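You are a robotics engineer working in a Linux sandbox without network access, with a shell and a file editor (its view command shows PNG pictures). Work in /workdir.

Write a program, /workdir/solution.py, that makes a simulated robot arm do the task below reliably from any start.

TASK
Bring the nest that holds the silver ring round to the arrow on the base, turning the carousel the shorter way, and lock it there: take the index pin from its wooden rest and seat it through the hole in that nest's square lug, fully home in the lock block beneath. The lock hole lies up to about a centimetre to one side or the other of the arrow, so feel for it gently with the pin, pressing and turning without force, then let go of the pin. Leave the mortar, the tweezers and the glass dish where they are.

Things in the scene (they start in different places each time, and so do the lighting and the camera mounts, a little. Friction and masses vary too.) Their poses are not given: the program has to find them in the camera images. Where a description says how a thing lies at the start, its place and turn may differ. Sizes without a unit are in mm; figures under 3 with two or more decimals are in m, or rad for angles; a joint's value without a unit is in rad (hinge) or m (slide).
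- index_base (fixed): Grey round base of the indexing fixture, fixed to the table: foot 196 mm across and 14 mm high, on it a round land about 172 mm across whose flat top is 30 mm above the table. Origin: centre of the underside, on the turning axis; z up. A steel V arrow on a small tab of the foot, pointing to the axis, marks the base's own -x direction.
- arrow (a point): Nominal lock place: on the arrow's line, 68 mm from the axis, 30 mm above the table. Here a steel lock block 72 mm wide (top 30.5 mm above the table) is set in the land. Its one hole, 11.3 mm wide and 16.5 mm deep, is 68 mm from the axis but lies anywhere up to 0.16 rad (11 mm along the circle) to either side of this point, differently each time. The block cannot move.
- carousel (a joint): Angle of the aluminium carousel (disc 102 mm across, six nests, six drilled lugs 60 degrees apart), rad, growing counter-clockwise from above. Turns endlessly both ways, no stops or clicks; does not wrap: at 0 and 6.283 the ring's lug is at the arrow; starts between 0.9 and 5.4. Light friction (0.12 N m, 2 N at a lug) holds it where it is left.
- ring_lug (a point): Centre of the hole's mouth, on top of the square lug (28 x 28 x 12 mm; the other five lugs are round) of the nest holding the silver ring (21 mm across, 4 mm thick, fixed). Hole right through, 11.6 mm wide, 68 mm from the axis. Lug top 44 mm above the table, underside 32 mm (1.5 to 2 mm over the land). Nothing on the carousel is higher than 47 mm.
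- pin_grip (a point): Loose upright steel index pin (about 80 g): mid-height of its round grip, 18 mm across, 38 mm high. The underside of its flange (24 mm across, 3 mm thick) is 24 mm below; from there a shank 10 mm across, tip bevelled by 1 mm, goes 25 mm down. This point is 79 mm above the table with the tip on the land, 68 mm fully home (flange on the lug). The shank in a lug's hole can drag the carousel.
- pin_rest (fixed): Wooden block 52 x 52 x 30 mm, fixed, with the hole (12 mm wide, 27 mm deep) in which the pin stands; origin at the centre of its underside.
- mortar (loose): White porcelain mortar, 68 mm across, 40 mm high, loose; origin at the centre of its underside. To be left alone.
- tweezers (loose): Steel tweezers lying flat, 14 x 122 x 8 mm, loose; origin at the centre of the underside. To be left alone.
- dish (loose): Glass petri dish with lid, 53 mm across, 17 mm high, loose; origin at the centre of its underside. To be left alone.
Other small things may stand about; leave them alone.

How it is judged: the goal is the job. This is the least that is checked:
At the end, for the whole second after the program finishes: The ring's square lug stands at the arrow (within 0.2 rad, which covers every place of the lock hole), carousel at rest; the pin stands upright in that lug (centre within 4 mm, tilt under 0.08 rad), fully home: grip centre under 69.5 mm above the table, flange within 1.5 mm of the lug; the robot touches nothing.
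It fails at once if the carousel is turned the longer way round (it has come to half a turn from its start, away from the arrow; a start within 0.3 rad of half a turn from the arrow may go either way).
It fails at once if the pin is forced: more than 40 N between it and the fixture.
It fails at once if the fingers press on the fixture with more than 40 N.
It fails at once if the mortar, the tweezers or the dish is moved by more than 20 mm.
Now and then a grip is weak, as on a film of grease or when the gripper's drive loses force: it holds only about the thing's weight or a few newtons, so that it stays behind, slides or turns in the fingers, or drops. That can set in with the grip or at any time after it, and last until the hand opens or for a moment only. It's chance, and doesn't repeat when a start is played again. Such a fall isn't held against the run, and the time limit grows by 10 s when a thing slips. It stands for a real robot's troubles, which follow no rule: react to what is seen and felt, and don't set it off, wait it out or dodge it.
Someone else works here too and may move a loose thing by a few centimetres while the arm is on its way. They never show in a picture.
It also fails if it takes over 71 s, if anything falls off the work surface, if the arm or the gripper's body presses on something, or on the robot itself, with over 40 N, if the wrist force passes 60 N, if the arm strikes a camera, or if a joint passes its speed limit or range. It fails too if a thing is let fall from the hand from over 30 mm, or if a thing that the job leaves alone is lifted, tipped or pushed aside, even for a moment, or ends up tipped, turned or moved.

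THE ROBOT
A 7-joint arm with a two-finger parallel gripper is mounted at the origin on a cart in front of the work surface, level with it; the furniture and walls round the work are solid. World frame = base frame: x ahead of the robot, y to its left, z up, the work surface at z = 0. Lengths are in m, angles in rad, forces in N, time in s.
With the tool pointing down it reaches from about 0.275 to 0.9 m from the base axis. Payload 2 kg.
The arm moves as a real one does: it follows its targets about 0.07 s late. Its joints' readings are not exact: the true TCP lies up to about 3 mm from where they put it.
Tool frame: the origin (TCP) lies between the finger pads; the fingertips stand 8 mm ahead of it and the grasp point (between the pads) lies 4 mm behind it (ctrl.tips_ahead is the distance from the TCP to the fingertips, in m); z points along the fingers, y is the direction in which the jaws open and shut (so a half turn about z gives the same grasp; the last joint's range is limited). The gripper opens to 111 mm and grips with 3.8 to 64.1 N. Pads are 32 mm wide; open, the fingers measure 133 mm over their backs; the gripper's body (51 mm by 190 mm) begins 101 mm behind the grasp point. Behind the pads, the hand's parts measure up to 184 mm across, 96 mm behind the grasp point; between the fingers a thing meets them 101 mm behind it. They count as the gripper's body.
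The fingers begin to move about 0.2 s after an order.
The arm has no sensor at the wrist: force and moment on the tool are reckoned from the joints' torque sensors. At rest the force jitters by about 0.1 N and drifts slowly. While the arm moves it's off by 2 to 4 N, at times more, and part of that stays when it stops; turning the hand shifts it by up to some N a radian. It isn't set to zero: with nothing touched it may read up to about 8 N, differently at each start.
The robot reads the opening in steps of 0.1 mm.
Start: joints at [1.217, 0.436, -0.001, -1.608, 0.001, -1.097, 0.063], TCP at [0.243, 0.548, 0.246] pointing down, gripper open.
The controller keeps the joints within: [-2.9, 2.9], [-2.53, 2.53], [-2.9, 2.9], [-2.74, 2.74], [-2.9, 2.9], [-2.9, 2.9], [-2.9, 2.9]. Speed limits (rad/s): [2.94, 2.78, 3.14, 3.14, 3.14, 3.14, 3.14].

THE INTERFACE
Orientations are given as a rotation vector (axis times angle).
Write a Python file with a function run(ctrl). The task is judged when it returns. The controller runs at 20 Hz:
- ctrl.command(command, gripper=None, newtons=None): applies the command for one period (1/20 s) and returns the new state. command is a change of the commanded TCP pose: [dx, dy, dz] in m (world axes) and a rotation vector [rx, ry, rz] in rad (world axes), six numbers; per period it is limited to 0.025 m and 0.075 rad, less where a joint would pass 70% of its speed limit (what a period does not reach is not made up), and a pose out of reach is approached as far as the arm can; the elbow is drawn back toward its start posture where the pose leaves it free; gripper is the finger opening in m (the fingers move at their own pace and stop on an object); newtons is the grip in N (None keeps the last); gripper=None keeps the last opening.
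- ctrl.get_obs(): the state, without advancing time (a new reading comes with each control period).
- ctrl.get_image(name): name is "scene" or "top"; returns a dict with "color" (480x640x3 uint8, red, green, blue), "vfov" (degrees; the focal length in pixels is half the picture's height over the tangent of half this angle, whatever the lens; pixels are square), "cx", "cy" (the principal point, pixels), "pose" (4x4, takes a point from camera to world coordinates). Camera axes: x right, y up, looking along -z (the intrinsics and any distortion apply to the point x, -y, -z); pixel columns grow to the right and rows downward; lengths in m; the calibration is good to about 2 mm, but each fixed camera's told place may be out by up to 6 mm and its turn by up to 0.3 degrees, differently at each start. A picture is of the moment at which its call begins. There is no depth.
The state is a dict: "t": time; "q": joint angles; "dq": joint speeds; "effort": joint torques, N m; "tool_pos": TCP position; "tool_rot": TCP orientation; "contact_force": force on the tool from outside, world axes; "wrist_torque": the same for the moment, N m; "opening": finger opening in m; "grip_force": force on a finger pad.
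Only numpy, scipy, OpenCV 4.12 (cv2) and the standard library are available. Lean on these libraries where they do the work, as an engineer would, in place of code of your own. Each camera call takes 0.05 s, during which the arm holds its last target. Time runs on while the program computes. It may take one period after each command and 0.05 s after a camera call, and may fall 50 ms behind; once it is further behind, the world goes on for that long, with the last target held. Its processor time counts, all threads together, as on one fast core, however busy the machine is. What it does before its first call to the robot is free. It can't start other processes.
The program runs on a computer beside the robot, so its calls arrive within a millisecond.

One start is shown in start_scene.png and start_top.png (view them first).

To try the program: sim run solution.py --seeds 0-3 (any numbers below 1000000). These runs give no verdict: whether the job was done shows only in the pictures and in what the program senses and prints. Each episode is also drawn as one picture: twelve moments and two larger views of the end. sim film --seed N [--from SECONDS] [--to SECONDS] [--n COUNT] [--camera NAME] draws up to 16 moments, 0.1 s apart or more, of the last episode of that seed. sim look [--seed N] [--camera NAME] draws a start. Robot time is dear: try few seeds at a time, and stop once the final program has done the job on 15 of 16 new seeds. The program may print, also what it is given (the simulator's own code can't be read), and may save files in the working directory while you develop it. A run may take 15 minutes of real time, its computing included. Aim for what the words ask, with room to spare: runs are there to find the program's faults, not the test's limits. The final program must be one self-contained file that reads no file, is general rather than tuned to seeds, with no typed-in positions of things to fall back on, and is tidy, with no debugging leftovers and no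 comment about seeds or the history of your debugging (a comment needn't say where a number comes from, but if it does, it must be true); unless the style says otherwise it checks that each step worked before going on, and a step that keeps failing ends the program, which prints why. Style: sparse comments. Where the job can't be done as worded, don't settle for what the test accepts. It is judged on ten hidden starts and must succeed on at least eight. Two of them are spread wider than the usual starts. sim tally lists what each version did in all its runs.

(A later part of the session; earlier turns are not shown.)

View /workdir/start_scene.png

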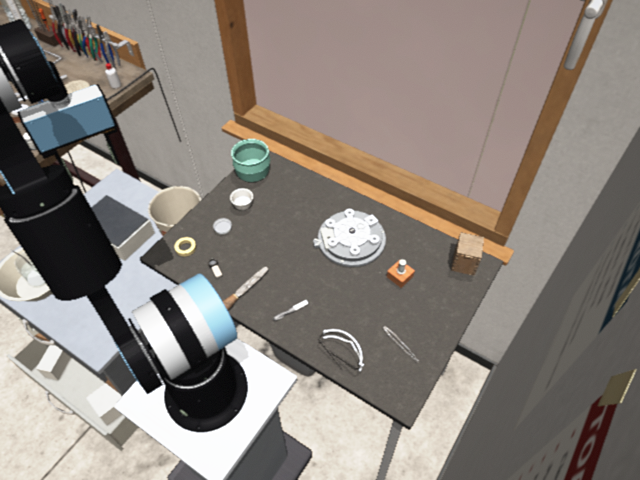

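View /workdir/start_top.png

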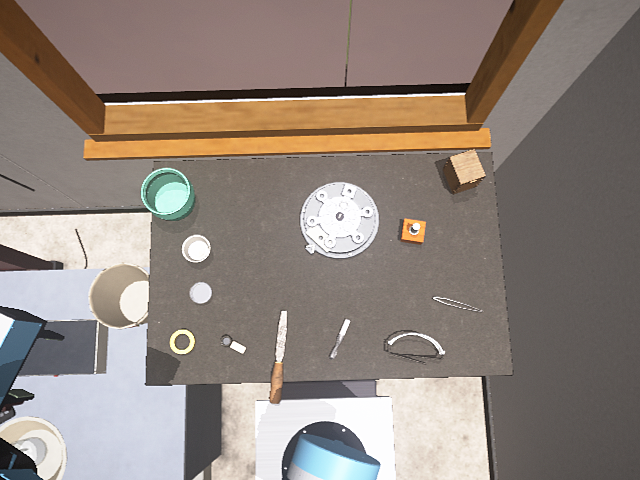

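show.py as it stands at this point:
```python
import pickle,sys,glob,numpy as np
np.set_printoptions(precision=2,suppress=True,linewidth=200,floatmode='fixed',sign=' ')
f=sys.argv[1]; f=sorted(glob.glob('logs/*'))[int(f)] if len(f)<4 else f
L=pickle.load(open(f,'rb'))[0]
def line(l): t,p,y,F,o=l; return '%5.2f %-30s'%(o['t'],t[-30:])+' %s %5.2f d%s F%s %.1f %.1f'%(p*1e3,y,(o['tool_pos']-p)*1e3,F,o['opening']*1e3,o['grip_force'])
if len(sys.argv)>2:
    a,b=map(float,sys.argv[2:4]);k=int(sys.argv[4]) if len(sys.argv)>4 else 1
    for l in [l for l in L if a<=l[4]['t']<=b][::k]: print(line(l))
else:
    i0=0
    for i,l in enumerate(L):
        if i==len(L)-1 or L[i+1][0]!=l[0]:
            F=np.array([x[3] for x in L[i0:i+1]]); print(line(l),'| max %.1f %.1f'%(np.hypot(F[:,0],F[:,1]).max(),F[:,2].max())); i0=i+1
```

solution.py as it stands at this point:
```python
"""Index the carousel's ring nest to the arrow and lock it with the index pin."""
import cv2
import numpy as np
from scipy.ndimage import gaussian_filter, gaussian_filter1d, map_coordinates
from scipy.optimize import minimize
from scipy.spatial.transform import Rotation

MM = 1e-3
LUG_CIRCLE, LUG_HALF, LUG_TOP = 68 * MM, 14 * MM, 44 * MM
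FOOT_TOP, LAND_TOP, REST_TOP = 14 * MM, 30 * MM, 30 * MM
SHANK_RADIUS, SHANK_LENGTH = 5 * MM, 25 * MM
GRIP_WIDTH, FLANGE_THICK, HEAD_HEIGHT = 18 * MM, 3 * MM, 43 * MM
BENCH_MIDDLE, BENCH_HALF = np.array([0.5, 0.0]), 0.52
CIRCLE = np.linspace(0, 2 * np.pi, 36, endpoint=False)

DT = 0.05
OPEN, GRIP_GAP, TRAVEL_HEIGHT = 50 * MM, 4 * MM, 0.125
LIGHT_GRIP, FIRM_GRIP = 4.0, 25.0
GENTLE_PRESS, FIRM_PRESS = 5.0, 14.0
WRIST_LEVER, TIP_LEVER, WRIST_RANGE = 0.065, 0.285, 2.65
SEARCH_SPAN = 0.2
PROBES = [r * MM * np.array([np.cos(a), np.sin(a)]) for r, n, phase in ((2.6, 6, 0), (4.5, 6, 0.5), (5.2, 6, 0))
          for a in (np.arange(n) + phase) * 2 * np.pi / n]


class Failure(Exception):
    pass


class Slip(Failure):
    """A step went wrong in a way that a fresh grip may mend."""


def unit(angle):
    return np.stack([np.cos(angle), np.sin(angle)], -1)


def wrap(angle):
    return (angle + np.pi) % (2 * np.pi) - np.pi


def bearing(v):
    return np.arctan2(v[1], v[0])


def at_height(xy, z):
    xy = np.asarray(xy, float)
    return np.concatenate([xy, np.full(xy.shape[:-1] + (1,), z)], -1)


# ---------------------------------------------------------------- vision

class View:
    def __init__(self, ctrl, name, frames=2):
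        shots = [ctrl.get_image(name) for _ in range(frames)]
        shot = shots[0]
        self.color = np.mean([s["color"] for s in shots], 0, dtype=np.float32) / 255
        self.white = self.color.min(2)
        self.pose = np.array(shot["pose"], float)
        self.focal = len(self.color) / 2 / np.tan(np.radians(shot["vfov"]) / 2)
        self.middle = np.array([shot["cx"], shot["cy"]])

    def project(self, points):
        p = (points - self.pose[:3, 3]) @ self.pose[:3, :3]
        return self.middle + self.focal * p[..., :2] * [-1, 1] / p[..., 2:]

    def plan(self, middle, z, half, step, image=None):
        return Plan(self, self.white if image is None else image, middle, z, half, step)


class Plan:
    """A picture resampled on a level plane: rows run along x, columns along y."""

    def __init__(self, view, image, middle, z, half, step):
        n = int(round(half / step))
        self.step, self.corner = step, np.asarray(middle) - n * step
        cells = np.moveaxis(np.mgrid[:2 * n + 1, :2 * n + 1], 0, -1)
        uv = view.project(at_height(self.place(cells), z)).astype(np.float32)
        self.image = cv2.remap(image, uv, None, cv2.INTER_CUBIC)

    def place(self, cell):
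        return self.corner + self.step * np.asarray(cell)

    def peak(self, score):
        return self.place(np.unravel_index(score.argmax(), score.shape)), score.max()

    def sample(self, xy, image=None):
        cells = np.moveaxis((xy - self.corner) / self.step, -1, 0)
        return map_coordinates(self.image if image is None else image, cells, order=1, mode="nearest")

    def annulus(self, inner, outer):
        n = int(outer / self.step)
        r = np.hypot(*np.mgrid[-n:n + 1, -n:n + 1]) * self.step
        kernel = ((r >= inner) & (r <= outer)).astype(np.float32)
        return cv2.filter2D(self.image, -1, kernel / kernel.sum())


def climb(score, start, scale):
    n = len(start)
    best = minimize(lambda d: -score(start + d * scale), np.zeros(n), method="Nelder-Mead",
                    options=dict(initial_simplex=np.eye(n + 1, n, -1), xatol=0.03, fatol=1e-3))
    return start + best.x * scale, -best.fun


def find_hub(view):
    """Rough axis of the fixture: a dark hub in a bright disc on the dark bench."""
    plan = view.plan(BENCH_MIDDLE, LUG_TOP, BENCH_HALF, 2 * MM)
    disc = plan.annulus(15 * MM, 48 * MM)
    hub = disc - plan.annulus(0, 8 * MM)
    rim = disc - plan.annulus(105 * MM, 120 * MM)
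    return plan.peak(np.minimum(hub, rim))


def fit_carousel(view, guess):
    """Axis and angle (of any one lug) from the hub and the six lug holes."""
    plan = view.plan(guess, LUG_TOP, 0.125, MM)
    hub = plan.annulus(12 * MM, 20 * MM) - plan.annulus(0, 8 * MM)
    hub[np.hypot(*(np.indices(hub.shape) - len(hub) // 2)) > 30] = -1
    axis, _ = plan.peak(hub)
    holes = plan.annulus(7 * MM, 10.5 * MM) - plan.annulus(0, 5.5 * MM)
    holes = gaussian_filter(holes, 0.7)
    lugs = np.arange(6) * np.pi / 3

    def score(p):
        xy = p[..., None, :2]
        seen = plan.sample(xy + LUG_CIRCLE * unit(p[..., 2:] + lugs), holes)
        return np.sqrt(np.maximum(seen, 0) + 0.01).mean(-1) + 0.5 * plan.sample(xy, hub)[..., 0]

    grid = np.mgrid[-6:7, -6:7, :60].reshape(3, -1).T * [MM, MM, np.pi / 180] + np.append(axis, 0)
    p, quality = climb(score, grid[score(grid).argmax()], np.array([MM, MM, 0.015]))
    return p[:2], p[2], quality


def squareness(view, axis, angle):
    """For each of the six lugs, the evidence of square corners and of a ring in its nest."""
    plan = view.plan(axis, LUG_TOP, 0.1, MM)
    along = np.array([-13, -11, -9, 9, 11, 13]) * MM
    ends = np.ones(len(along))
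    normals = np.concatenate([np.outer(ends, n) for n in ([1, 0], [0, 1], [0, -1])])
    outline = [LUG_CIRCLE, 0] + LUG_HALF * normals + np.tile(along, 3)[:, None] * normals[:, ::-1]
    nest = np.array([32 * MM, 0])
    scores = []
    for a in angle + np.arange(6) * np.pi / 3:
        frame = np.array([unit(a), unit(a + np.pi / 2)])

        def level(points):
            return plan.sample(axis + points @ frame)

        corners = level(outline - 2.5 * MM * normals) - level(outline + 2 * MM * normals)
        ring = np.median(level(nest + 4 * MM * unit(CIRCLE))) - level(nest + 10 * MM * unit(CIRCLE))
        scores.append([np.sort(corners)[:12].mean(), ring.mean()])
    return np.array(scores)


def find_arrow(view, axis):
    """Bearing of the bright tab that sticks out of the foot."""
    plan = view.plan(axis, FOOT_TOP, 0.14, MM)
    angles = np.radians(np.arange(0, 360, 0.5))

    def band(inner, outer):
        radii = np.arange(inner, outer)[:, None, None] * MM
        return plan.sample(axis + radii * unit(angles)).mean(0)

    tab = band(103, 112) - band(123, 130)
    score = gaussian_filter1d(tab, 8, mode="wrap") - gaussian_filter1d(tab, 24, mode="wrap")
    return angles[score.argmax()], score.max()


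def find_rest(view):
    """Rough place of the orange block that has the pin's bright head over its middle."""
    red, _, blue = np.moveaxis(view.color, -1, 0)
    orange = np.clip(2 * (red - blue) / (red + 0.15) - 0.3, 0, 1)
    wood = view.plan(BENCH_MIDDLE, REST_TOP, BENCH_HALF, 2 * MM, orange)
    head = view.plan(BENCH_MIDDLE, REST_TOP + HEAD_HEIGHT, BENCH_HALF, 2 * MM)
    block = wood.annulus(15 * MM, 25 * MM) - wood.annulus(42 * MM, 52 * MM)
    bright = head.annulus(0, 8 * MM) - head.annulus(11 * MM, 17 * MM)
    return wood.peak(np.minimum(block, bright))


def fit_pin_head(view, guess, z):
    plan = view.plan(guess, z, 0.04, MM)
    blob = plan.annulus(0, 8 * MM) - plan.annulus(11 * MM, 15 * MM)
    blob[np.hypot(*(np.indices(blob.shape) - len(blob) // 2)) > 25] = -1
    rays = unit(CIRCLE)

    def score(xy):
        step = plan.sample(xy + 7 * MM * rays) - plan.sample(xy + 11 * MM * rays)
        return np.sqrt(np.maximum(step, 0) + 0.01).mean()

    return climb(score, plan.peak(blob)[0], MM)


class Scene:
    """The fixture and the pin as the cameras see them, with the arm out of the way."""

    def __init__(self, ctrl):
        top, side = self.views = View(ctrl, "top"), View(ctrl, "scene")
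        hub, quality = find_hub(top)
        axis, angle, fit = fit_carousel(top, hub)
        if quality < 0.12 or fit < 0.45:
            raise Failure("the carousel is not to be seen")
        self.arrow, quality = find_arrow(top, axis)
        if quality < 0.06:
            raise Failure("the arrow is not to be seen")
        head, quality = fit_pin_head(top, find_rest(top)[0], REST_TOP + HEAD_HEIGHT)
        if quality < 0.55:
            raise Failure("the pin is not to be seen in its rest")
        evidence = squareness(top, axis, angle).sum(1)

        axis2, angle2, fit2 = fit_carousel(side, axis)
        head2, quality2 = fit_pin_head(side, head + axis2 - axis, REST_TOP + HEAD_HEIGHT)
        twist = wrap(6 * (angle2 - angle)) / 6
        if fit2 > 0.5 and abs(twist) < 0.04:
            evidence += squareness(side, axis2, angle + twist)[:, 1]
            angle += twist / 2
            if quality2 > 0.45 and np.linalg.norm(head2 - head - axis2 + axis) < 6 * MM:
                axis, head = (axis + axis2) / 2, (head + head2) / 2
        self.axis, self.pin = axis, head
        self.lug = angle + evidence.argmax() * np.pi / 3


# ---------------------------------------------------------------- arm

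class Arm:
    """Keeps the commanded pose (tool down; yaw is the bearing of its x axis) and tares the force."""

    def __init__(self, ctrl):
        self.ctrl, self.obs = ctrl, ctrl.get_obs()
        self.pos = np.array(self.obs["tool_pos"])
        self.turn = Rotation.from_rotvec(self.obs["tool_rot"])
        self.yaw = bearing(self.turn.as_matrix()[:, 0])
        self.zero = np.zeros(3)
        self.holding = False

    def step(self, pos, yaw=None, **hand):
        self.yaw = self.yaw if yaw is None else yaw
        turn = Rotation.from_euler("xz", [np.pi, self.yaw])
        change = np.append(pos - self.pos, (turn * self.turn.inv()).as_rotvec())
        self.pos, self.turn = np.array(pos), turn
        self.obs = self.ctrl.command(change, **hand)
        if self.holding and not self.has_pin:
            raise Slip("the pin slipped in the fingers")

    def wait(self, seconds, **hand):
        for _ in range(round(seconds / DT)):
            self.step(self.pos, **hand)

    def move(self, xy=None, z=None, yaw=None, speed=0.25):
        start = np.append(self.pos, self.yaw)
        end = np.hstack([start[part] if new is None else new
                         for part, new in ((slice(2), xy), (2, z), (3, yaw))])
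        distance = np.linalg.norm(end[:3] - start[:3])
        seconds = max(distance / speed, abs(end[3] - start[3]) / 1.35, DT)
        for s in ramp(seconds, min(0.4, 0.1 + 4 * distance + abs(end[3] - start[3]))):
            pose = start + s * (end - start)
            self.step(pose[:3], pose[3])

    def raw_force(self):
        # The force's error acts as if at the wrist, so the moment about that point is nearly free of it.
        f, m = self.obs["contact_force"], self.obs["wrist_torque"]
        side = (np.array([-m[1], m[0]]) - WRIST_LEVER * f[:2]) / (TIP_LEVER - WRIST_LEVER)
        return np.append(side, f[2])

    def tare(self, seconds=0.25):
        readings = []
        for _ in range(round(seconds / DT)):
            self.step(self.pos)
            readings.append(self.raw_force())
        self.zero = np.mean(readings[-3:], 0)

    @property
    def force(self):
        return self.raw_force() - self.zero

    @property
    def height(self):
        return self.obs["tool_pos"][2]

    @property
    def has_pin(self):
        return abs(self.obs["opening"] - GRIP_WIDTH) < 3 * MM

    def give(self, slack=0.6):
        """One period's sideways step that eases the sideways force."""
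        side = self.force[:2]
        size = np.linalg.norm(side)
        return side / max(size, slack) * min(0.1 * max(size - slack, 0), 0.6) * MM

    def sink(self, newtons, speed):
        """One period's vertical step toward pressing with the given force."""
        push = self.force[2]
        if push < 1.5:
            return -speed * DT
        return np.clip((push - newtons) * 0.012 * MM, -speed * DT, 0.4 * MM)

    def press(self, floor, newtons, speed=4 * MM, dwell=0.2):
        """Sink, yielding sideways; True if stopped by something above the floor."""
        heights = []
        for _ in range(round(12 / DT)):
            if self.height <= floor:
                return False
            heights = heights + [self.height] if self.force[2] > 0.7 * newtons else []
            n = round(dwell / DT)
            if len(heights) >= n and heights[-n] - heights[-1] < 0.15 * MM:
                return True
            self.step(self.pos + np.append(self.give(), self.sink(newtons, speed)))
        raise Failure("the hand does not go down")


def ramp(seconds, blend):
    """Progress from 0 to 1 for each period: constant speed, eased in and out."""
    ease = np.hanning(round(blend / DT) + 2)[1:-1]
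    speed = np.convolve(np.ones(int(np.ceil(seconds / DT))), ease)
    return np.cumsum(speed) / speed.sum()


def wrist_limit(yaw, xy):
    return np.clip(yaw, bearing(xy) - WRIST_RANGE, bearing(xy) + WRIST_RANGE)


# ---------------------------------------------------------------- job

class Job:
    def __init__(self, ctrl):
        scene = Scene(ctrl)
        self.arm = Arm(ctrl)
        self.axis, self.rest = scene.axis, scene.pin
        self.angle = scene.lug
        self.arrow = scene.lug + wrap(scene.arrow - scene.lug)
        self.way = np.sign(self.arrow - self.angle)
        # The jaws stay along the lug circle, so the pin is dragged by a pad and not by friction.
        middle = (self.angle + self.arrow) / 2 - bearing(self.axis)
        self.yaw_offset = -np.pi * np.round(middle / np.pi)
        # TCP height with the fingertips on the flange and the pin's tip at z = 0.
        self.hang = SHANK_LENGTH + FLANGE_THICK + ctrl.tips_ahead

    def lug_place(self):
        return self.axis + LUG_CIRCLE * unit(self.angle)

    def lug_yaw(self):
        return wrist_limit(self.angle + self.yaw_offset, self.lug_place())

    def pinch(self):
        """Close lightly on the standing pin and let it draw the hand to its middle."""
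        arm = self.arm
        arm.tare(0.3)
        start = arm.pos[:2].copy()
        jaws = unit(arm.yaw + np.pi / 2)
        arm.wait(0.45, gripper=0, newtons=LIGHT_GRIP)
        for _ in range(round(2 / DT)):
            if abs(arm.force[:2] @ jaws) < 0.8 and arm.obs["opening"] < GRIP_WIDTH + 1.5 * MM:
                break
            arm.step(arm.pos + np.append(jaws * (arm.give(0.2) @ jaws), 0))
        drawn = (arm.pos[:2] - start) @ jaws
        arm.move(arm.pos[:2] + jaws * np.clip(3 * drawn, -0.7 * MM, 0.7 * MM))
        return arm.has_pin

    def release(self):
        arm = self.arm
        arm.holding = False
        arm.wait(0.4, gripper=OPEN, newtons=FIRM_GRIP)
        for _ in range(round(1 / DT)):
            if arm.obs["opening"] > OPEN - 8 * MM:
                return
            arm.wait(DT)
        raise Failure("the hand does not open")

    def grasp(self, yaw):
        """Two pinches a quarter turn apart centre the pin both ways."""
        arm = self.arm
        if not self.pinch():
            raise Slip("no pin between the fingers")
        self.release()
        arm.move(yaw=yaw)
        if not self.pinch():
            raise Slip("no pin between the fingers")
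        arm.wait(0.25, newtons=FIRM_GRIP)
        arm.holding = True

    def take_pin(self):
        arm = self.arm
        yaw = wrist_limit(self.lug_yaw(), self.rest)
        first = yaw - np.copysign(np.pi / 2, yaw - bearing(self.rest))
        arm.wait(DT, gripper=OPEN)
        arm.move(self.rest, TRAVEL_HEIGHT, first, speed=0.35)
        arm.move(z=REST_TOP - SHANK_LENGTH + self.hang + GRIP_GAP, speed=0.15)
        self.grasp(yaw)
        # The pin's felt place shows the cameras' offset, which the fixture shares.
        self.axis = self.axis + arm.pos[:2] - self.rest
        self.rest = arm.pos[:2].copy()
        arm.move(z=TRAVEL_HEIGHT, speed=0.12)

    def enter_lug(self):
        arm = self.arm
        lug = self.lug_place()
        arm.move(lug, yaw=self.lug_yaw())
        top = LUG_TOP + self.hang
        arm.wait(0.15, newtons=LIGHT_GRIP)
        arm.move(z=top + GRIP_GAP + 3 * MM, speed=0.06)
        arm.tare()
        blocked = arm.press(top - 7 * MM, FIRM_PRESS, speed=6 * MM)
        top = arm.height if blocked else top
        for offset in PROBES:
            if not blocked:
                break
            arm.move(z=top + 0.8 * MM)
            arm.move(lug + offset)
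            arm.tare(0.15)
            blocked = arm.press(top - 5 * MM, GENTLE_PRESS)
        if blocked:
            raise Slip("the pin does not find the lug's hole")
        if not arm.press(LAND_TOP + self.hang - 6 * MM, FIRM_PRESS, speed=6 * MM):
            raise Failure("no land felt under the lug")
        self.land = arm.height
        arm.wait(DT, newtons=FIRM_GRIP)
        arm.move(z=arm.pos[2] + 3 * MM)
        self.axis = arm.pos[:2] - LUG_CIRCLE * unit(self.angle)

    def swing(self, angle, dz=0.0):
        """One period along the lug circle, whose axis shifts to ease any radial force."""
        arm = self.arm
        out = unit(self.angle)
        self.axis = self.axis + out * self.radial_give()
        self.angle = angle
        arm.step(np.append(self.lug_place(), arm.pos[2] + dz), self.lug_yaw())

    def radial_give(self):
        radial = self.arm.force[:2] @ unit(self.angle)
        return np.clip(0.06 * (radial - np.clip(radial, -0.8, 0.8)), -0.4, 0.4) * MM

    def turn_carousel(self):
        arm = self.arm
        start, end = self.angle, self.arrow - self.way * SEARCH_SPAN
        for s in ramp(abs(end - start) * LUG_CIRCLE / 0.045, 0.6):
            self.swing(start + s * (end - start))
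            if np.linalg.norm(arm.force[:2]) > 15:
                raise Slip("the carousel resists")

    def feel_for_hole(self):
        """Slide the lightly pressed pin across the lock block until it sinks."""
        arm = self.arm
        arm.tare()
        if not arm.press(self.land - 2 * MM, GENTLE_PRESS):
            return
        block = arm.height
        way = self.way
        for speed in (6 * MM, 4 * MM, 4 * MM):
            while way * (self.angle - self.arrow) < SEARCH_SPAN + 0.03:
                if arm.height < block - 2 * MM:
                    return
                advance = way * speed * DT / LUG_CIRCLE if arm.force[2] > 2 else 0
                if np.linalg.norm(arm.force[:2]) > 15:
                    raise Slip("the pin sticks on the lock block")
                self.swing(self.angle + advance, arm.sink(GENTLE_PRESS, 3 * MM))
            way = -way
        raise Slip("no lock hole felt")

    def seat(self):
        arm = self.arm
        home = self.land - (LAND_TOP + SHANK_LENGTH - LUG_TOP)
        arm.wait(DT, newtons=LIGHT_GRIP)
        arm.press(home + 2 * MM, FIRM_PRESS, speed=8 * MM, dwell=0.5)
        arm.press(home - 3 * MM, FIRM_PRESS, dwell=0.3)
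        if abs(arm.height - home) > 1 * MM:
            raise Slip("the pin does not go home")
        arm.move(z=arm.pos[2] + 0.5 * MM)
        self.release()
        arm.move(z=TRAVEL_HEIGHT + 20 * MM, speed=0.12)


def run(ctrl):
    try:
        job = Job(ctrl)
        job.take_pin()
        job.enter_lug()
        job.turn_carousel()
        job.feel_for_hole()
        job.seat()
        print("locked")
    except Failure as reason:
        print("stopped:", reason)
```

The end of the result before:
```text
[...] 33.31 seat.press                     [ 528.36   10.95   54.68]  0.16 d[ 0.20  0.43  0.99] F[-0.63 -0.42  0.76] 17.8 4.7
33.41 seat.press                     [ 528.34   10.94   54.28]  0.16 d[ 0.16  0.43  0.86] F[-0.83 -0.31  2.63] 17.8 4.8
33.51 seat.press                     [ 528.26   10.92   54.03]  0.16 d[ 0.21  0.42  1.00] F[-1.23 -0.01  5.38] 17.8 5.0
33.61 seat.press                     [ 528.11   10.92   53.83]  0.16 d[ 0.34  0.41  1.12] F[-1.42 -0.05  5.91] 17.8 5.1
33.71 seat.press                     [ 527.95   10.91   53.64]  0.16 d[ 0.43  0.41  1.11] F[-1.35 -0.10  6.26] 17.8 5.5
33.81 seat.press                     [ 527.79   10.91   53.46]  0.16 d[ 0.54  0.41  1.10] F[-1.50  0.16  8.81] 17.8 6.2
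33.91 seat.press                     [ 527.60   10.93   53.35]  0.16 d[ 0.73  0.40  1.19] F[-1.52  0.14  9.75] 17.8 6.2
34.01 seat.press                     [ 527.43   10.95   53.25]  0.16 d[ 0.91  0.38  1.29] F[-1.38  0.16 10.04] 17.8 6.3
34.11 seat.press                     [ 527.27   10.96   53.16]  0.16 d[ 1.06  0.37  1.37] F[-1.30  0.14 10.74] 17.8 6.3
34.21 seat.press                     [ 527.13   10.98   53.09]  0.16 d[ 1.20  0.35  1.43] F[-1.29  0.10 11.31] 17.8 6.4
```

```bash
cd /workdir; python3 - <<'E'
s=open('solution.py').read()
def rep(a,b):
    global s
    assert s.count(a)==1,a
    s=s.replace(a,b)
rep("50 * MM, 4 * MM, 0.125","50 * MM, 2 * MM, 0.125")
rep("GENTLE_PRESS, FIRM_PRESS = 5.0, 14.0","GENTLE_PRESS, FIRM_PRESS = 7.0, 14.0")
a=s.index("    def give(self"); b=s.index("def ramp")
s=s[:a]+'''    def give(self, slack):
        """One period's sideways step that eases the sideways force."""
        side = self.force[:2]
        size = np.linalg.norm(side)
        return side / max(size, slack) * min(0.1 * max(size - slack, 0), 0.6) * MM

    def sink(self, newtons, speed):
        """One period's vertical step toward pressing with the given force."""
        push = self.force[2]
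        if push < 0.5 * newtons:
            return -speed * DT
        return np.clip((push - newtons) * 0.002 * MM * newtons, -speed * DT, 0.4 * MM)

    def press(self, floor, newtons, speed=4 * MM, dwell=0.2):
        """Sink, yielding sideways; True if stopped by something above the floor."""
        heights, n = [], round(dwell / DT)
        for _ in range(round(12 / DT)):
            if self.height <= floor:
                return False
            heights = heights + [self.height] if self.force[2] > 0.7 * newtons else []
            if len(heights) >= n and heights[-n] - heights[-1] < 0.15 * MM:
                return True
            aside = self.give(0.8 + 0.12 * max(self.force[2], 0))
            self.step(self.pos + np.append(aside, self.sink(newtons, speed)))
        raise Failure("the hand does not go down")


'''+s[b:]
rep('''            arm.move(z=top + 0.8 * MM)
            arm.move(lug + offset)
            arm.tare(0.15)
''','''            arm.move(z=top + 1.5 * MM)
            arm.move(lug + offset)
            arm.tare(0.2)
''')
rep("arm.move(z=top + GRIP_GAP + 3 * MM, speed=0.06)","arm.move(z=top + GRIP_GAP + 3 * MM, speed=0.07)")
rep("arm.force[2] > 2 else","arm.force[2] > 0.5 * GENTLE_PRESS else")
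open('solution.py','w').write(s)
E
cat >> hook.py <<'E'
E
cat > cal.py <<'E'
import pickle,glob,sys
from solution import *
np.set_printoptions(precision=1,suppress=True,linewidth=200,floatmode='fixed',sign=' ')
def mkview(e):
    v=View.__new__(View); v.color=e[1].astype('f4')/255; v.white=v.color.min(2); v.pose,v.focal,v.middle=e[2:]; return v
if __name__=='__main__':
  E=[]
  for f in sorted(glob.glob('logs/*')):
    L,I=pickle.load(open(f,'rb')); V=[mkview(e) for e in I[:2]]
    g=[l for l in L if l[0].endswith('grasp.wait')]; 
    e=[i for i,l in enumerate(L) if l[0].startswith('turn_c')]
    if not g or not e: continue
    rest=g[0][4]['tool_pos'][:2]; hole=L[e[0]-5][4]['tool_pos'][:2]
    h,_=find_hub(V[0]); r,_=find_rest(V[0]); out=[]
    for v in V:
        ax,an,_=fit_carousel(v,h); p,_=fit_pin_head(v,r,.073)
        lugs=ax+LUG_CIRCLE*unit(an+np.arange(6)*np.pi/3); lug=lugs[np.linalg.norm(lugs-hole,axis=1).argmin()]
        out+=[(hole-rest-lug+p)*1e3]
    E.append(np.r_[out[0],out[1],(out[0]+out[1])/2])
    print(f[-8:],rest*1e3,hole*1e3,'top',out[0],'scene',out[1],'avg',E[-1][4:],'camoff',(rest-p)*1e3,'yaw %.2f %.2f'%(g[0][2],L[e[0]][2]))
  print(np.mean(E,0),np.std(E,0))
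E
cat solution.py hook.py > dev.py; sim run dev.py --seeds 4-9; python3 cal.py
```

```text
seed 4: ran (43.87 s, 0.22 s of it while the program computed)
  peaks (forces smoothed over 0.04 s; joint_speed as a share of its limit): {'wrist_N': 15.29, 'joint_speed': 0.35}
  printed:
    locked
    logs/1799224691232232179.pkl
seed 5: ran (31.94 s, 0.24 s of it while the program computed)
  peaks (forces smoothed over 0.04 s; joint_speed as a share of its limit): {'wrist_N': 12.85, 'joint_speed': 0.38}
  printed:
    locked
    logs/1799224657018452159.pkl
seed 6: ran (27.94 s, 0.24 s of it while the program computed)
  peaks (forces smoothed over 0.04 s; joint_speed as a share of its limit): {'wrist_N': 12.86, 'joint_speed': 0.34}
  printed:
    locked
    logs/1799224655493243831.pkl
seed 7: ran (29.05 s, 0.25 s of it while the program computed)
  peaks (forces smoothed over 0.04 s; joint_speed as a share of its limit): {'wrist_N': 12.35, 'joint_speed': 0.35}
  printed:
    locked
    logs/1799224656457212997.pkl
seed 8: ran (32.57 s, 0.22 s of it while the program computed)
  peaks (forces smoothed over 0.04 s; joint_speed as a share of its limit): {'wrist_N': 19.05, 'joint_speed': 0.35}
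  printed:
    locked
    logs/1799224720277457595.pkl
seed 9: ran (27.92 s, 0.28 s of it while the program computed)
  peaks (forces smoothed over 0.04 s; joint_speed as a share of its limit): {'wrist_N': 14.16, 'joint_speed': 0.36}
  printed:
    locked
    logs/1799224712826693842.pkl
seed 4 drawn, picture: /workdir/pics/film_24_4.png
seed 5 drawn, picture: /workdir/pics/film_24_5.png
seed 6 drawn, picture: /workdir/pics/film_24_6.png
seed 7 drawn, picture: /workdir/pics/film_24_7.png
seed 8 drawn, picture: /workdir/pics/film_24_8.png
seed 9 drawn, picture: /workdir/pics/film_24_9.png
6 run
7651.pkl [ 447.1  286.7] [ 651.6   61.9] top [-2.4  0.3] scene [-3.2 -1.4] avg [-2.8 -0.6] camoff [ 4.3  5.2] yaw -2.09 -2.56
3831.pkl [ 528.7 -276.9] [628.5 -15.8] top [ 0.8  0.2] scene [ 0.6 -0.6] avg [ 0.7 -0.2] camoff [-0.9 -2.2] yaw -0.12 -0.12
2997.pkl [ 488.1  149.3] [617.7 -49.1] top [ 1.4  0.3] scene [ 2.7 -0.7] avg [ 2.1 -0.2] camoff [ 4.5  4.7] yaw -0.59 -0.59
2159.pkl [ 357.1 -270.2] [ 546.1   57.6] top [-0.2  3.2] scene [ 2.0  0.2] avg [ 0.9  1.7] camoff [ 1.6  0.3] yaw -2.00 -2.00
2179.pkl [ 500.1  372.8] [622.5 -89.0] top [ 4.1 -3.5] scene [ 0.7 -3.0] avg [ 2.4 -3.3] camoff [ 6.8  2.6] yaw 2.11 2.11
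3842.pkl [ 538.5 -170.6] [ 464.4   40.0] top [-0.4 -0.3] scene [-0.6 -1.8] avg [-0.5 -1.1] camoff [ 4.1 -1.9] yaw -0.63 -0.63
7595.pkl [ 492.8 -358.5] [ 551.8    2.3] top [-1.6  2.1] scene [-0.4  1.7] avg [-1.0  1.9] camoff [-4.7  1.7] yaw 2.02 2.40
[ 0.2  0.3  0.3 -0.8  0.3 -0.3] [ 2.0  2.0  1.8  1.4  1.7  1.6]
```

```bash
cd /workdir; python3 show.py logs/1799224691232232179.pkl | grep -v tare; python3 show.py logs/1799224720277457595.pkl| grep -v tare; sim film --seed 8 --from 22 --to 32.5 --n 4
```

```text
 0.47 take_pin.wait                  [ 243.18  548.00  245.76]  1.15 d[-0.00 -0.00  0.00] F[-1.99 -0.07 -1.10] 111.1 0.0 | max 2.0 -1.1
 2.67 take_pin.move                  [ 494.82  369.53   43.00]  0.54 d[-0.50 -0.30 -0.72] F[-1.97  1.06 -0.92] 50.0 0.0 | max 2.5 0.4
 3.42 take_pin.grasp.pinch.wait      [ 494.82  369.53   43.00]  0.54 d[ 0.26  0.37  0.71] F[ 0.10 -0.14 -0.08] 17.8 4.0 | max 1.7 0.1
 3.52 take_pin.grasp.pinch.move      [ 494.82  369.53   43.00]  0.54 d[ 0.26  0.37  0.71] F[ 0.10 -0.17 -0.10] 17.8 4.0 | max 0.2 -0.0
 3.92 take_pin.grasp.release.wait    [ 494.82  369.53   43.00]  0.54 d[ 0.21  0.50  0.72] F[ 0.05 -0.02  0.19] 48.2 0.0 | max 0.3 0.2
 5.47 take_pin.grasp.move            [ 494.82  369.53   43.00]  2.11 d[ 0.91  0.28  0.90] F[ 1.54 -1.64  0.03] 50.0 0.0 | max 2.5 0.4
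 6.22 take_pin.grasp.pinch.wait      [ 494.82  369.53   43.00]  2.11 d[ 3.51  2.78  1.97] F[ 3.73  1.66  1.56] 18.9 4.0 | max 5.8 2.2
 7.42 take_pin.grasp.pinch           [ 500.74  373.07   43.00]  2.11 d[-0.72 -0.28  0.48] F[ 0.66 -0.36  5.52] 17.8 4.0 | max 4.1 5.5
 7.52 take_pin.grasp.pinch.move      [ 501.34  373.43   43.00]  2.11 d[-1.28 -0.61  0.47] F[ 0.20 -0.55  5.19] 17.8 4.0 | max 0.7 5.2
 7.77 take_pin.grasp.wait            [ 501.34  373.43   43.00]  2.11 d[-1.25 -0.59  0.47] F[-0.15 -0.57  6.19] 17.4 25.0 | max 1.1 8.3
 8.82 take_pin.move                  [ 501.34  373.43  125.00]  2.11 d[ 0.74  0.77  1.68] F[-0.23 -0.62 -1.42] 17.4 25.0 | max 2.3 6.2
11.07 enter_lug.move                 [621.43 -85.13 125.00]  2.11 d[-0.93 -2.65  0.10] F[ 0.08 -0.21 -1.02] 17.4 25.0 | max 0.7 0.4
11.22 enter_lug.wait                 [621.43 -85.13 125.00]  2.11 d[-0.44  0.54  0.06] F[-0.06 -0.19 -0.60] 17.8 4.0 | max 0.2 -0.6
12.02 enter_lug.move                 [621.43 -85.13  85.00]  2.11 d[-0.30  0.26  0.33] F[ 0.32 -0.21 -1.40] 17.8 4.0 | max 0.5 0.8
14.07 enter_lug.press                [621.43 -85.13  76.88]  2.11 d[ 1.52 -0.51  2.25] F[-0.19 -0.43 11.61] 17.8 6.1 | max 0.5 11.6
14.27 enter_lug.move                 [624.03 -85.13  80.63]  2.11 d[-2.51  0.05 -0.54] F[-0.24  0.37 -0.74] 17.8 5.2 | max 0.9 11.5
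15.22 enter_lug.press                [624.02 -85.13  78.32]  2.11 d[ 0.50  0.45  1.23] F[-1.25 -1.03  5.89] 17.8 5.6 | max 1.6 5.9
15.42 enter_lug.move                 [622.73 -82.88  80.63]  2.11 d[ 1.42 -0.84 -0.72] F[ 0.22 -0.41  0.67] 17.8 5.2 | max 1.7 6.0
16.42 enter_lug.press                [622.73 -82.88  78.08]  2.11 d[ 0.82  0.44  1.46] F[-0.54  0.65  8.70] 17.8 5.9 | max 0.8 9.1
16.62 enter_lug.move                 [620.13 -82.88  80.63]  2.11 d[ 2.34  0.56 -0.51] F[-0.14  0.05 -0.19] 17.8 5.2 | max 0.8 8.8
17.57 enter_lug.press                [620.13 -82.88  78.24]  2.11 d[ 0.52 -0.08  1.34] F[-0.53 -0.00  7.31] 17.8 5.7 | max 0.5 8.1
17.77 enter_lug.move                 [618.83 -85.13  80.63]  2.11 d[ 1.41  2.28 -0.39] F[ 0.07  0.13  0.08] 17.8 5.2 | max 0.6 7.2
18.77 enter_lug.press                [618.83 -85.13  78.09]  2.11 d[ 0.55  0.16  1.39] F[-0.12  0.27  8.87] 17.8 5.9 | max 0.3 9.3
18.97 enter_lug.move                 [620.13 -87.38  80.63]  2.11 d[-1.50  2.11 -0.54] F[-0.01 -0.26 -0.32] 17.8 5.2 | max 0.4 8.9
19.97 enter_lug.press                [620.12 -87.39  78.13]  2.11 d[ 0.47 -0.11  1.30] F[-1.50 -0.87  5.96] 17.8 5.6 | max 1.7 6.0
20.17 enter_lug.move                 [622.73 -87.38  80.63]  2.11 d[-2.15  0.39 -0.62] F[-0.13  0.20 -0.00] 17.8 5.2 | max 1.7 5.8
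21.27 enter_lug.press                [622.73 -87.38  78.04]  2.11 d[ 0.72  0.65  1.11] F[-0.08  0.79  6.05] 17.8 5.6 | max 0.8 6.1
21.47 enter_lug.move                 [625.32 -82.88  80.63]  2.11 d[-2.76 -3.20 -0.90] F[-0.02 -0.02  0.15] 17.8 5.2 | max 1.1 5.9
22.37 enter_lug.press                [625.32 -82.88  78.38]  2.11 d[ 0.28  0.19  1.24] F[-1.07  0.37  6.43] 17.8 5.6 | max 1.1 6.4
22.57 enter_lug.move                 [621.43 -80.63  80.63]  2.11 d[ 3.32 -1.77 -0.65] F[ 0.41 -0.07  0.31] 17.8 5.2 | max 1.1 6.5
23.47 enter_lug.press                [621.43 -80.63  78.41]  2.11 d[ 0.56  0.32  1.26] F[-0.40  0.18  6.91] 17.8 5.6 | max 0.4 7.3
23.67 enter_lug.move                 [617.53 -82.88  80.63]  2.11 d[ 3.44  2.64 -0.48] F[-0.20 -0.22  0.03] 17.8 5.2 | max 0.5 6.9
24.62 enter_lug.press                [617.53 -82.88  78.27]  2.11 d[ 0.62  0.31  1.34] F[-0.65 -0.03  8.09] 17.8 5.7 | max 0.6 8.2
24.82 enter_lug.move                 [617.53 -87.38  80.63]  2.11 d[-0.03  3.91 -0.54] F[-0.10  0.25 -0.13] 17.8 5.2 | max 0.6 8.2
25.92 enter_lug.press                [617.53 -87.38  77.74]  2.11 d[ 1.13  0.24  1.70] F[-0.23 -0.27  9.96] 17.8 5.9 | max 0.4 10.0
26.12 enter_lug.move                 [621.43 -89.63  80.63]  2.11 d[-3.14  2.44 -0.07] F[ 0.21  0.01  0.38] 17.8 5.2 | max 0.4 9.9
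29.87 enter_lug.press                [622.17 -89.32  63.80]  2.11 d[ 0.35  0.32  1.76] F[-1.60  0.00 11.59] 17.8 6.2 | max 1.7 11.6
29.92 enter_lug.wait                 [622.17 -89.32  63.80]  2.11 d[ 0.36  0.31  1.76] F[-1.76  0.16 12.71] 17.4 28.8 | max 1.8 12.7
30.02 enter_lug.move                 [622.17 -89.32  66.80]  2.11 d[ 0.32  0.33 -1.19] F[-0.70  0.27  8.64] 17.4 28.5 | max 1.7 12.8
35.02 turn_carousel.swing            [ 540.62   18.99   66.80] -0.81 d[-0.63  0.61  0.46] F[-0.30  1.27  0.70] 17.4 28.0 | max 2.2 2.1
35.87 feel_for_hole.press            [ 540.62   18.99   64.95] -0.81 d[ 0.26  0.29  1.05] F[-1.18  0.21  6.75] 17.4 28.3 | max 1.2 6.7
39.17 feel_for_hole.swing            [ 552.83   28.15   63.13] -1.04 d[ 0.10  0.51  0.87] F[-1.94 -0.19  2.55] 17.4 27.8 | max 5.1 9.1
39.22 seat.wait                      [ 552.83   28.15   63.13] -1.04 d[ 0.63  0.46  0.76] F[-1.15 -0.73  1.86] 17.9 5.1 | max 1.4 1.9
40.92 seat.press                     [ 552.76   28.11   53.82] -1.04 d[ 0.35  0.14  0.60] F[-1.73  0.00 13.45] 17.8 8.4 | max 2.5 17.5
41.02 seat.move                      [ 552.76   28.11   54.32] -1.04 d[ 0.34  0.14  0.15] F[-1.26 -0.11 10.57] 17.8 8.1 | max 1.6 13.2
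41.42 seat.release.wait              [ 552.76   28.11   54.32] -1.04 d[ 0.78  0.77 -0.11] F[ 1.20  0.39  1.69] 48.2 0.0 | max 1.3 8.9
42.57 seat.move                      [ 552.76   28.11  145.00] -1.04 d[ 0.75  0.23  1.74] F[ 1.16  0.46  2.29] 50.0 0.0 | max 1.8 2.5
 0.47 take_pin.wait                  [ 243.18  548.00  245.76]  1.15 d[-0.00 -0.00 -0.00] F[-0.93 -0.43  3.02] 111.1 0.0 | max 1.0 3.0
 4.47 take_pin.move                  [ 493.22 -360.09   43.00]  0.45 d[-0.73  0.86 -0.69] F[-0.84 -0.74  3.23] 50.0 0.0 | max 1.7 4.3
 5.22 take_pin.grasp.pinch.wait      [ 493.22 -360.09   43.00]  0.45 d[-0.03  0.80  0.66] F[-0.58  0.74  0.34] 17.8 4.0 | max 1.4 1.3
 5.52 take_pin.grasp.pinch           [ 493.00 -359.64   43.00]  0.45 d[ 0.18  0.37  0.66] F[-0.60  0.57  0.13] 17.8 4.0 | max 1.1 1.1
 5.62 take_pin.grasp.pinch.move      [ 492.70 -359.01   43.00]  0.45 d[ 0.47 -0.20  0.66] F[-0.43  0.02 -0.34] 17.8 4.0 | max 0.7 0.0
 6.02 take_pin.grasp.release.wait    [ 492.70 -359.01   43.00]  0.45 d[ 0.35  0.26  0.78] F[-0.20  0.11  0.11] 48.2 0.0 | max 0.2 0.1
 7.57 take_pin.grasp.move            [ 492.70 -359.01   43.00]  2.02 d[ 0.39 -0.33  0.95] F[-1.03 -0.48  0.56] 50.0 0.0 | max 1.1 0.6
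 8.32 take_pin.grasp.pinch.wait      [ 492.70 -359.01   43.00]  2.02 d[ 0.04  0.56  0.71] F[-0.04  0.19  0.12] 17.8 4.0 | max 1.7 0.3
 8.42 take_pin.grasp.pinch.move      [ 492.70 -359.01   43.00]  2.02 d[ 0.05  0.55  0.71] F[-0.17  0.34  0.24] 17.8 4.0 | max 0.4 0.2
 8.67 take_pin.grasp.wait            [ 492.70 -359.01   43.00]  2.02 d[ 0.08  0.57  0.70] F[-0.29  0.59  0.73] 17.4 25.0 | max 0.7 0.7
 9.72 take_pin.move                  [ 492.70 -359.01  125.00]  2.02 d[ 0.79 -0.03  1.70] F[ 0.20  0.54 -2.13] 17.4 25.0 | max 0.9 0.6
11.57 enter_lug.move                 [552.73  -0.16 125.00]  2.41 d[-0.03  3.75  0.83] F[-0.19  1.13 -2.78] 17.4 25.0 | max 1.2 -1.2
11.72 enter_lug.wait                 [552.73  -0.16 125.00]  2.41 d[-0.17 -0.31  0.65] F[-0.23  0.44 -2.53] 17.8 4.0 | max 1.0 -2.5
12.52 enter_lug.move                 [552.73  -0.16  85.00]  2.41 d[-0.33  0.43  0.32] F[-0.12  0.04 -1.75] 17.8 4.0 | max 0.5 -0.4
14.22 enter_lug.press                [552.73  -0.16  77.27]  2.41 d[ 1.00  0.19  1.89] F[-1.38  0.20 11.81] 17.8 6.5 | max 1.4 11.8
14.42 enter_lug.move                 [555.33  -0.16  80.66]  2.41 d[-1.60  0.46 -0.16] F[-0.31  0.32 -1.80] 17.8 5.6 | max 1.5 10.0
15.37 enter_lug.press                [555.33  -0.16  78.53]  2.41 d[ 0.18  0.33  1.03] F[-1.13  0.09  6.35] 17.8 6.1 | max 1.1 6.4
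15.57 enter_lug.move                 [ 554.03    2.09   80.66]  2.41 d[ 1.40 -1.30 -0.46] F[-0.02  0.00 -0.02] 17.8 5.6 | max 1.3 5.4
16.57 enter_lug.press                [ 554.03    2.09   78.27]  2.41 d[ 0.18  0.38  1.04] F[ 0.29  0.18  7.08] 17.8 6.1 | max 0.3 7.6
16.77 enter_lug.move                 [ 551.43    2.09   80.66]  2.41 d[ 1.81  0.43 -0.53] F[ 0.21 -0.27  0.52] 17.8 5.6 | max 0.6 6.3
20.52 enter_lug.press                [ 551.43    2.09   63.95]  2.41 d[ 0.40  0.23  1.54] F[-0.64  0.22 11.88] 17.8 6.7 | max 0.7 11.9
20.57 enter_lug.wait                 [ 551.43    2.09   63.95]  2.41 d[ 0.41  0.21  1.55] F[-0.60  0.34 12.84] 17.4 29.8 | max 0.7 12.8
20.67 enter_lug.move                 [ 551.43    2.09   66.95]  2.41 d[ 0.34  0.23 -1.36] F[ 0.41  0.33  5.37] 17.3 29.4 | max 0.7 12.5
23.52 turn_carousel.swing            [458.22  -5.05  66.95]  0.89 d[ 0.54  0.18  1.00] F[ 1.82 -1.16  0.23] 17.4 29.2 | max 2.5 0.6
24.42 feel_for_hole.press            [458.22  -5.05  64.94]  0.89 d[ 0.42  0.33  1.02] F[-0.43  0.23  6.30] 17.3 29.5 | max 0.5 7.5
27.77 feel_for_hole.swing            [ 446.01    6.83   62.95]  0.64 d[ 0.18  0.61  0.87] F[ 1.21 -1.48  2.12] 17.4 29.3 | max 4.4 7.4
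27.82 seat.wait                      [ 446.01    6.83   62.95]  0.64 d[-0.09  0.67  0.66] F[ 1.08 -1.33  1.86] 17.8 5.6 | max 1.7 1.9
29.62 seat.press                     [ 446.07    6.75   53.79]  0.64 d[ 0.36  0.25  0.44] F[-1.40  0.82 14.44] 17.8 9.6 | max 2.5 20.5
29.72 seat.move                      [ 446.07    6.75   54.29]  0.64 d[ 0.34  0.26  0.03] F[-0.44  0.32  7.31] 17.8 8.8 | max 1.0 10.8
30.12 seat.release.wait              [ 446.07    6.75   54.29]  0.64 d[-0.33  0.55  0.25] F[-0.53  0.68  1.12] 48.2 0.0 | max 0.9 3.6
31.27 seat.move                      [ 446.07    6.75  145.00]  0.64 d[ 0.84  0.37  1.59] F[-0.18  0.67  0.01] 50.0 0.0 | max 0.9 1.0
picture: /workdir/pics/part_0_8.png
```

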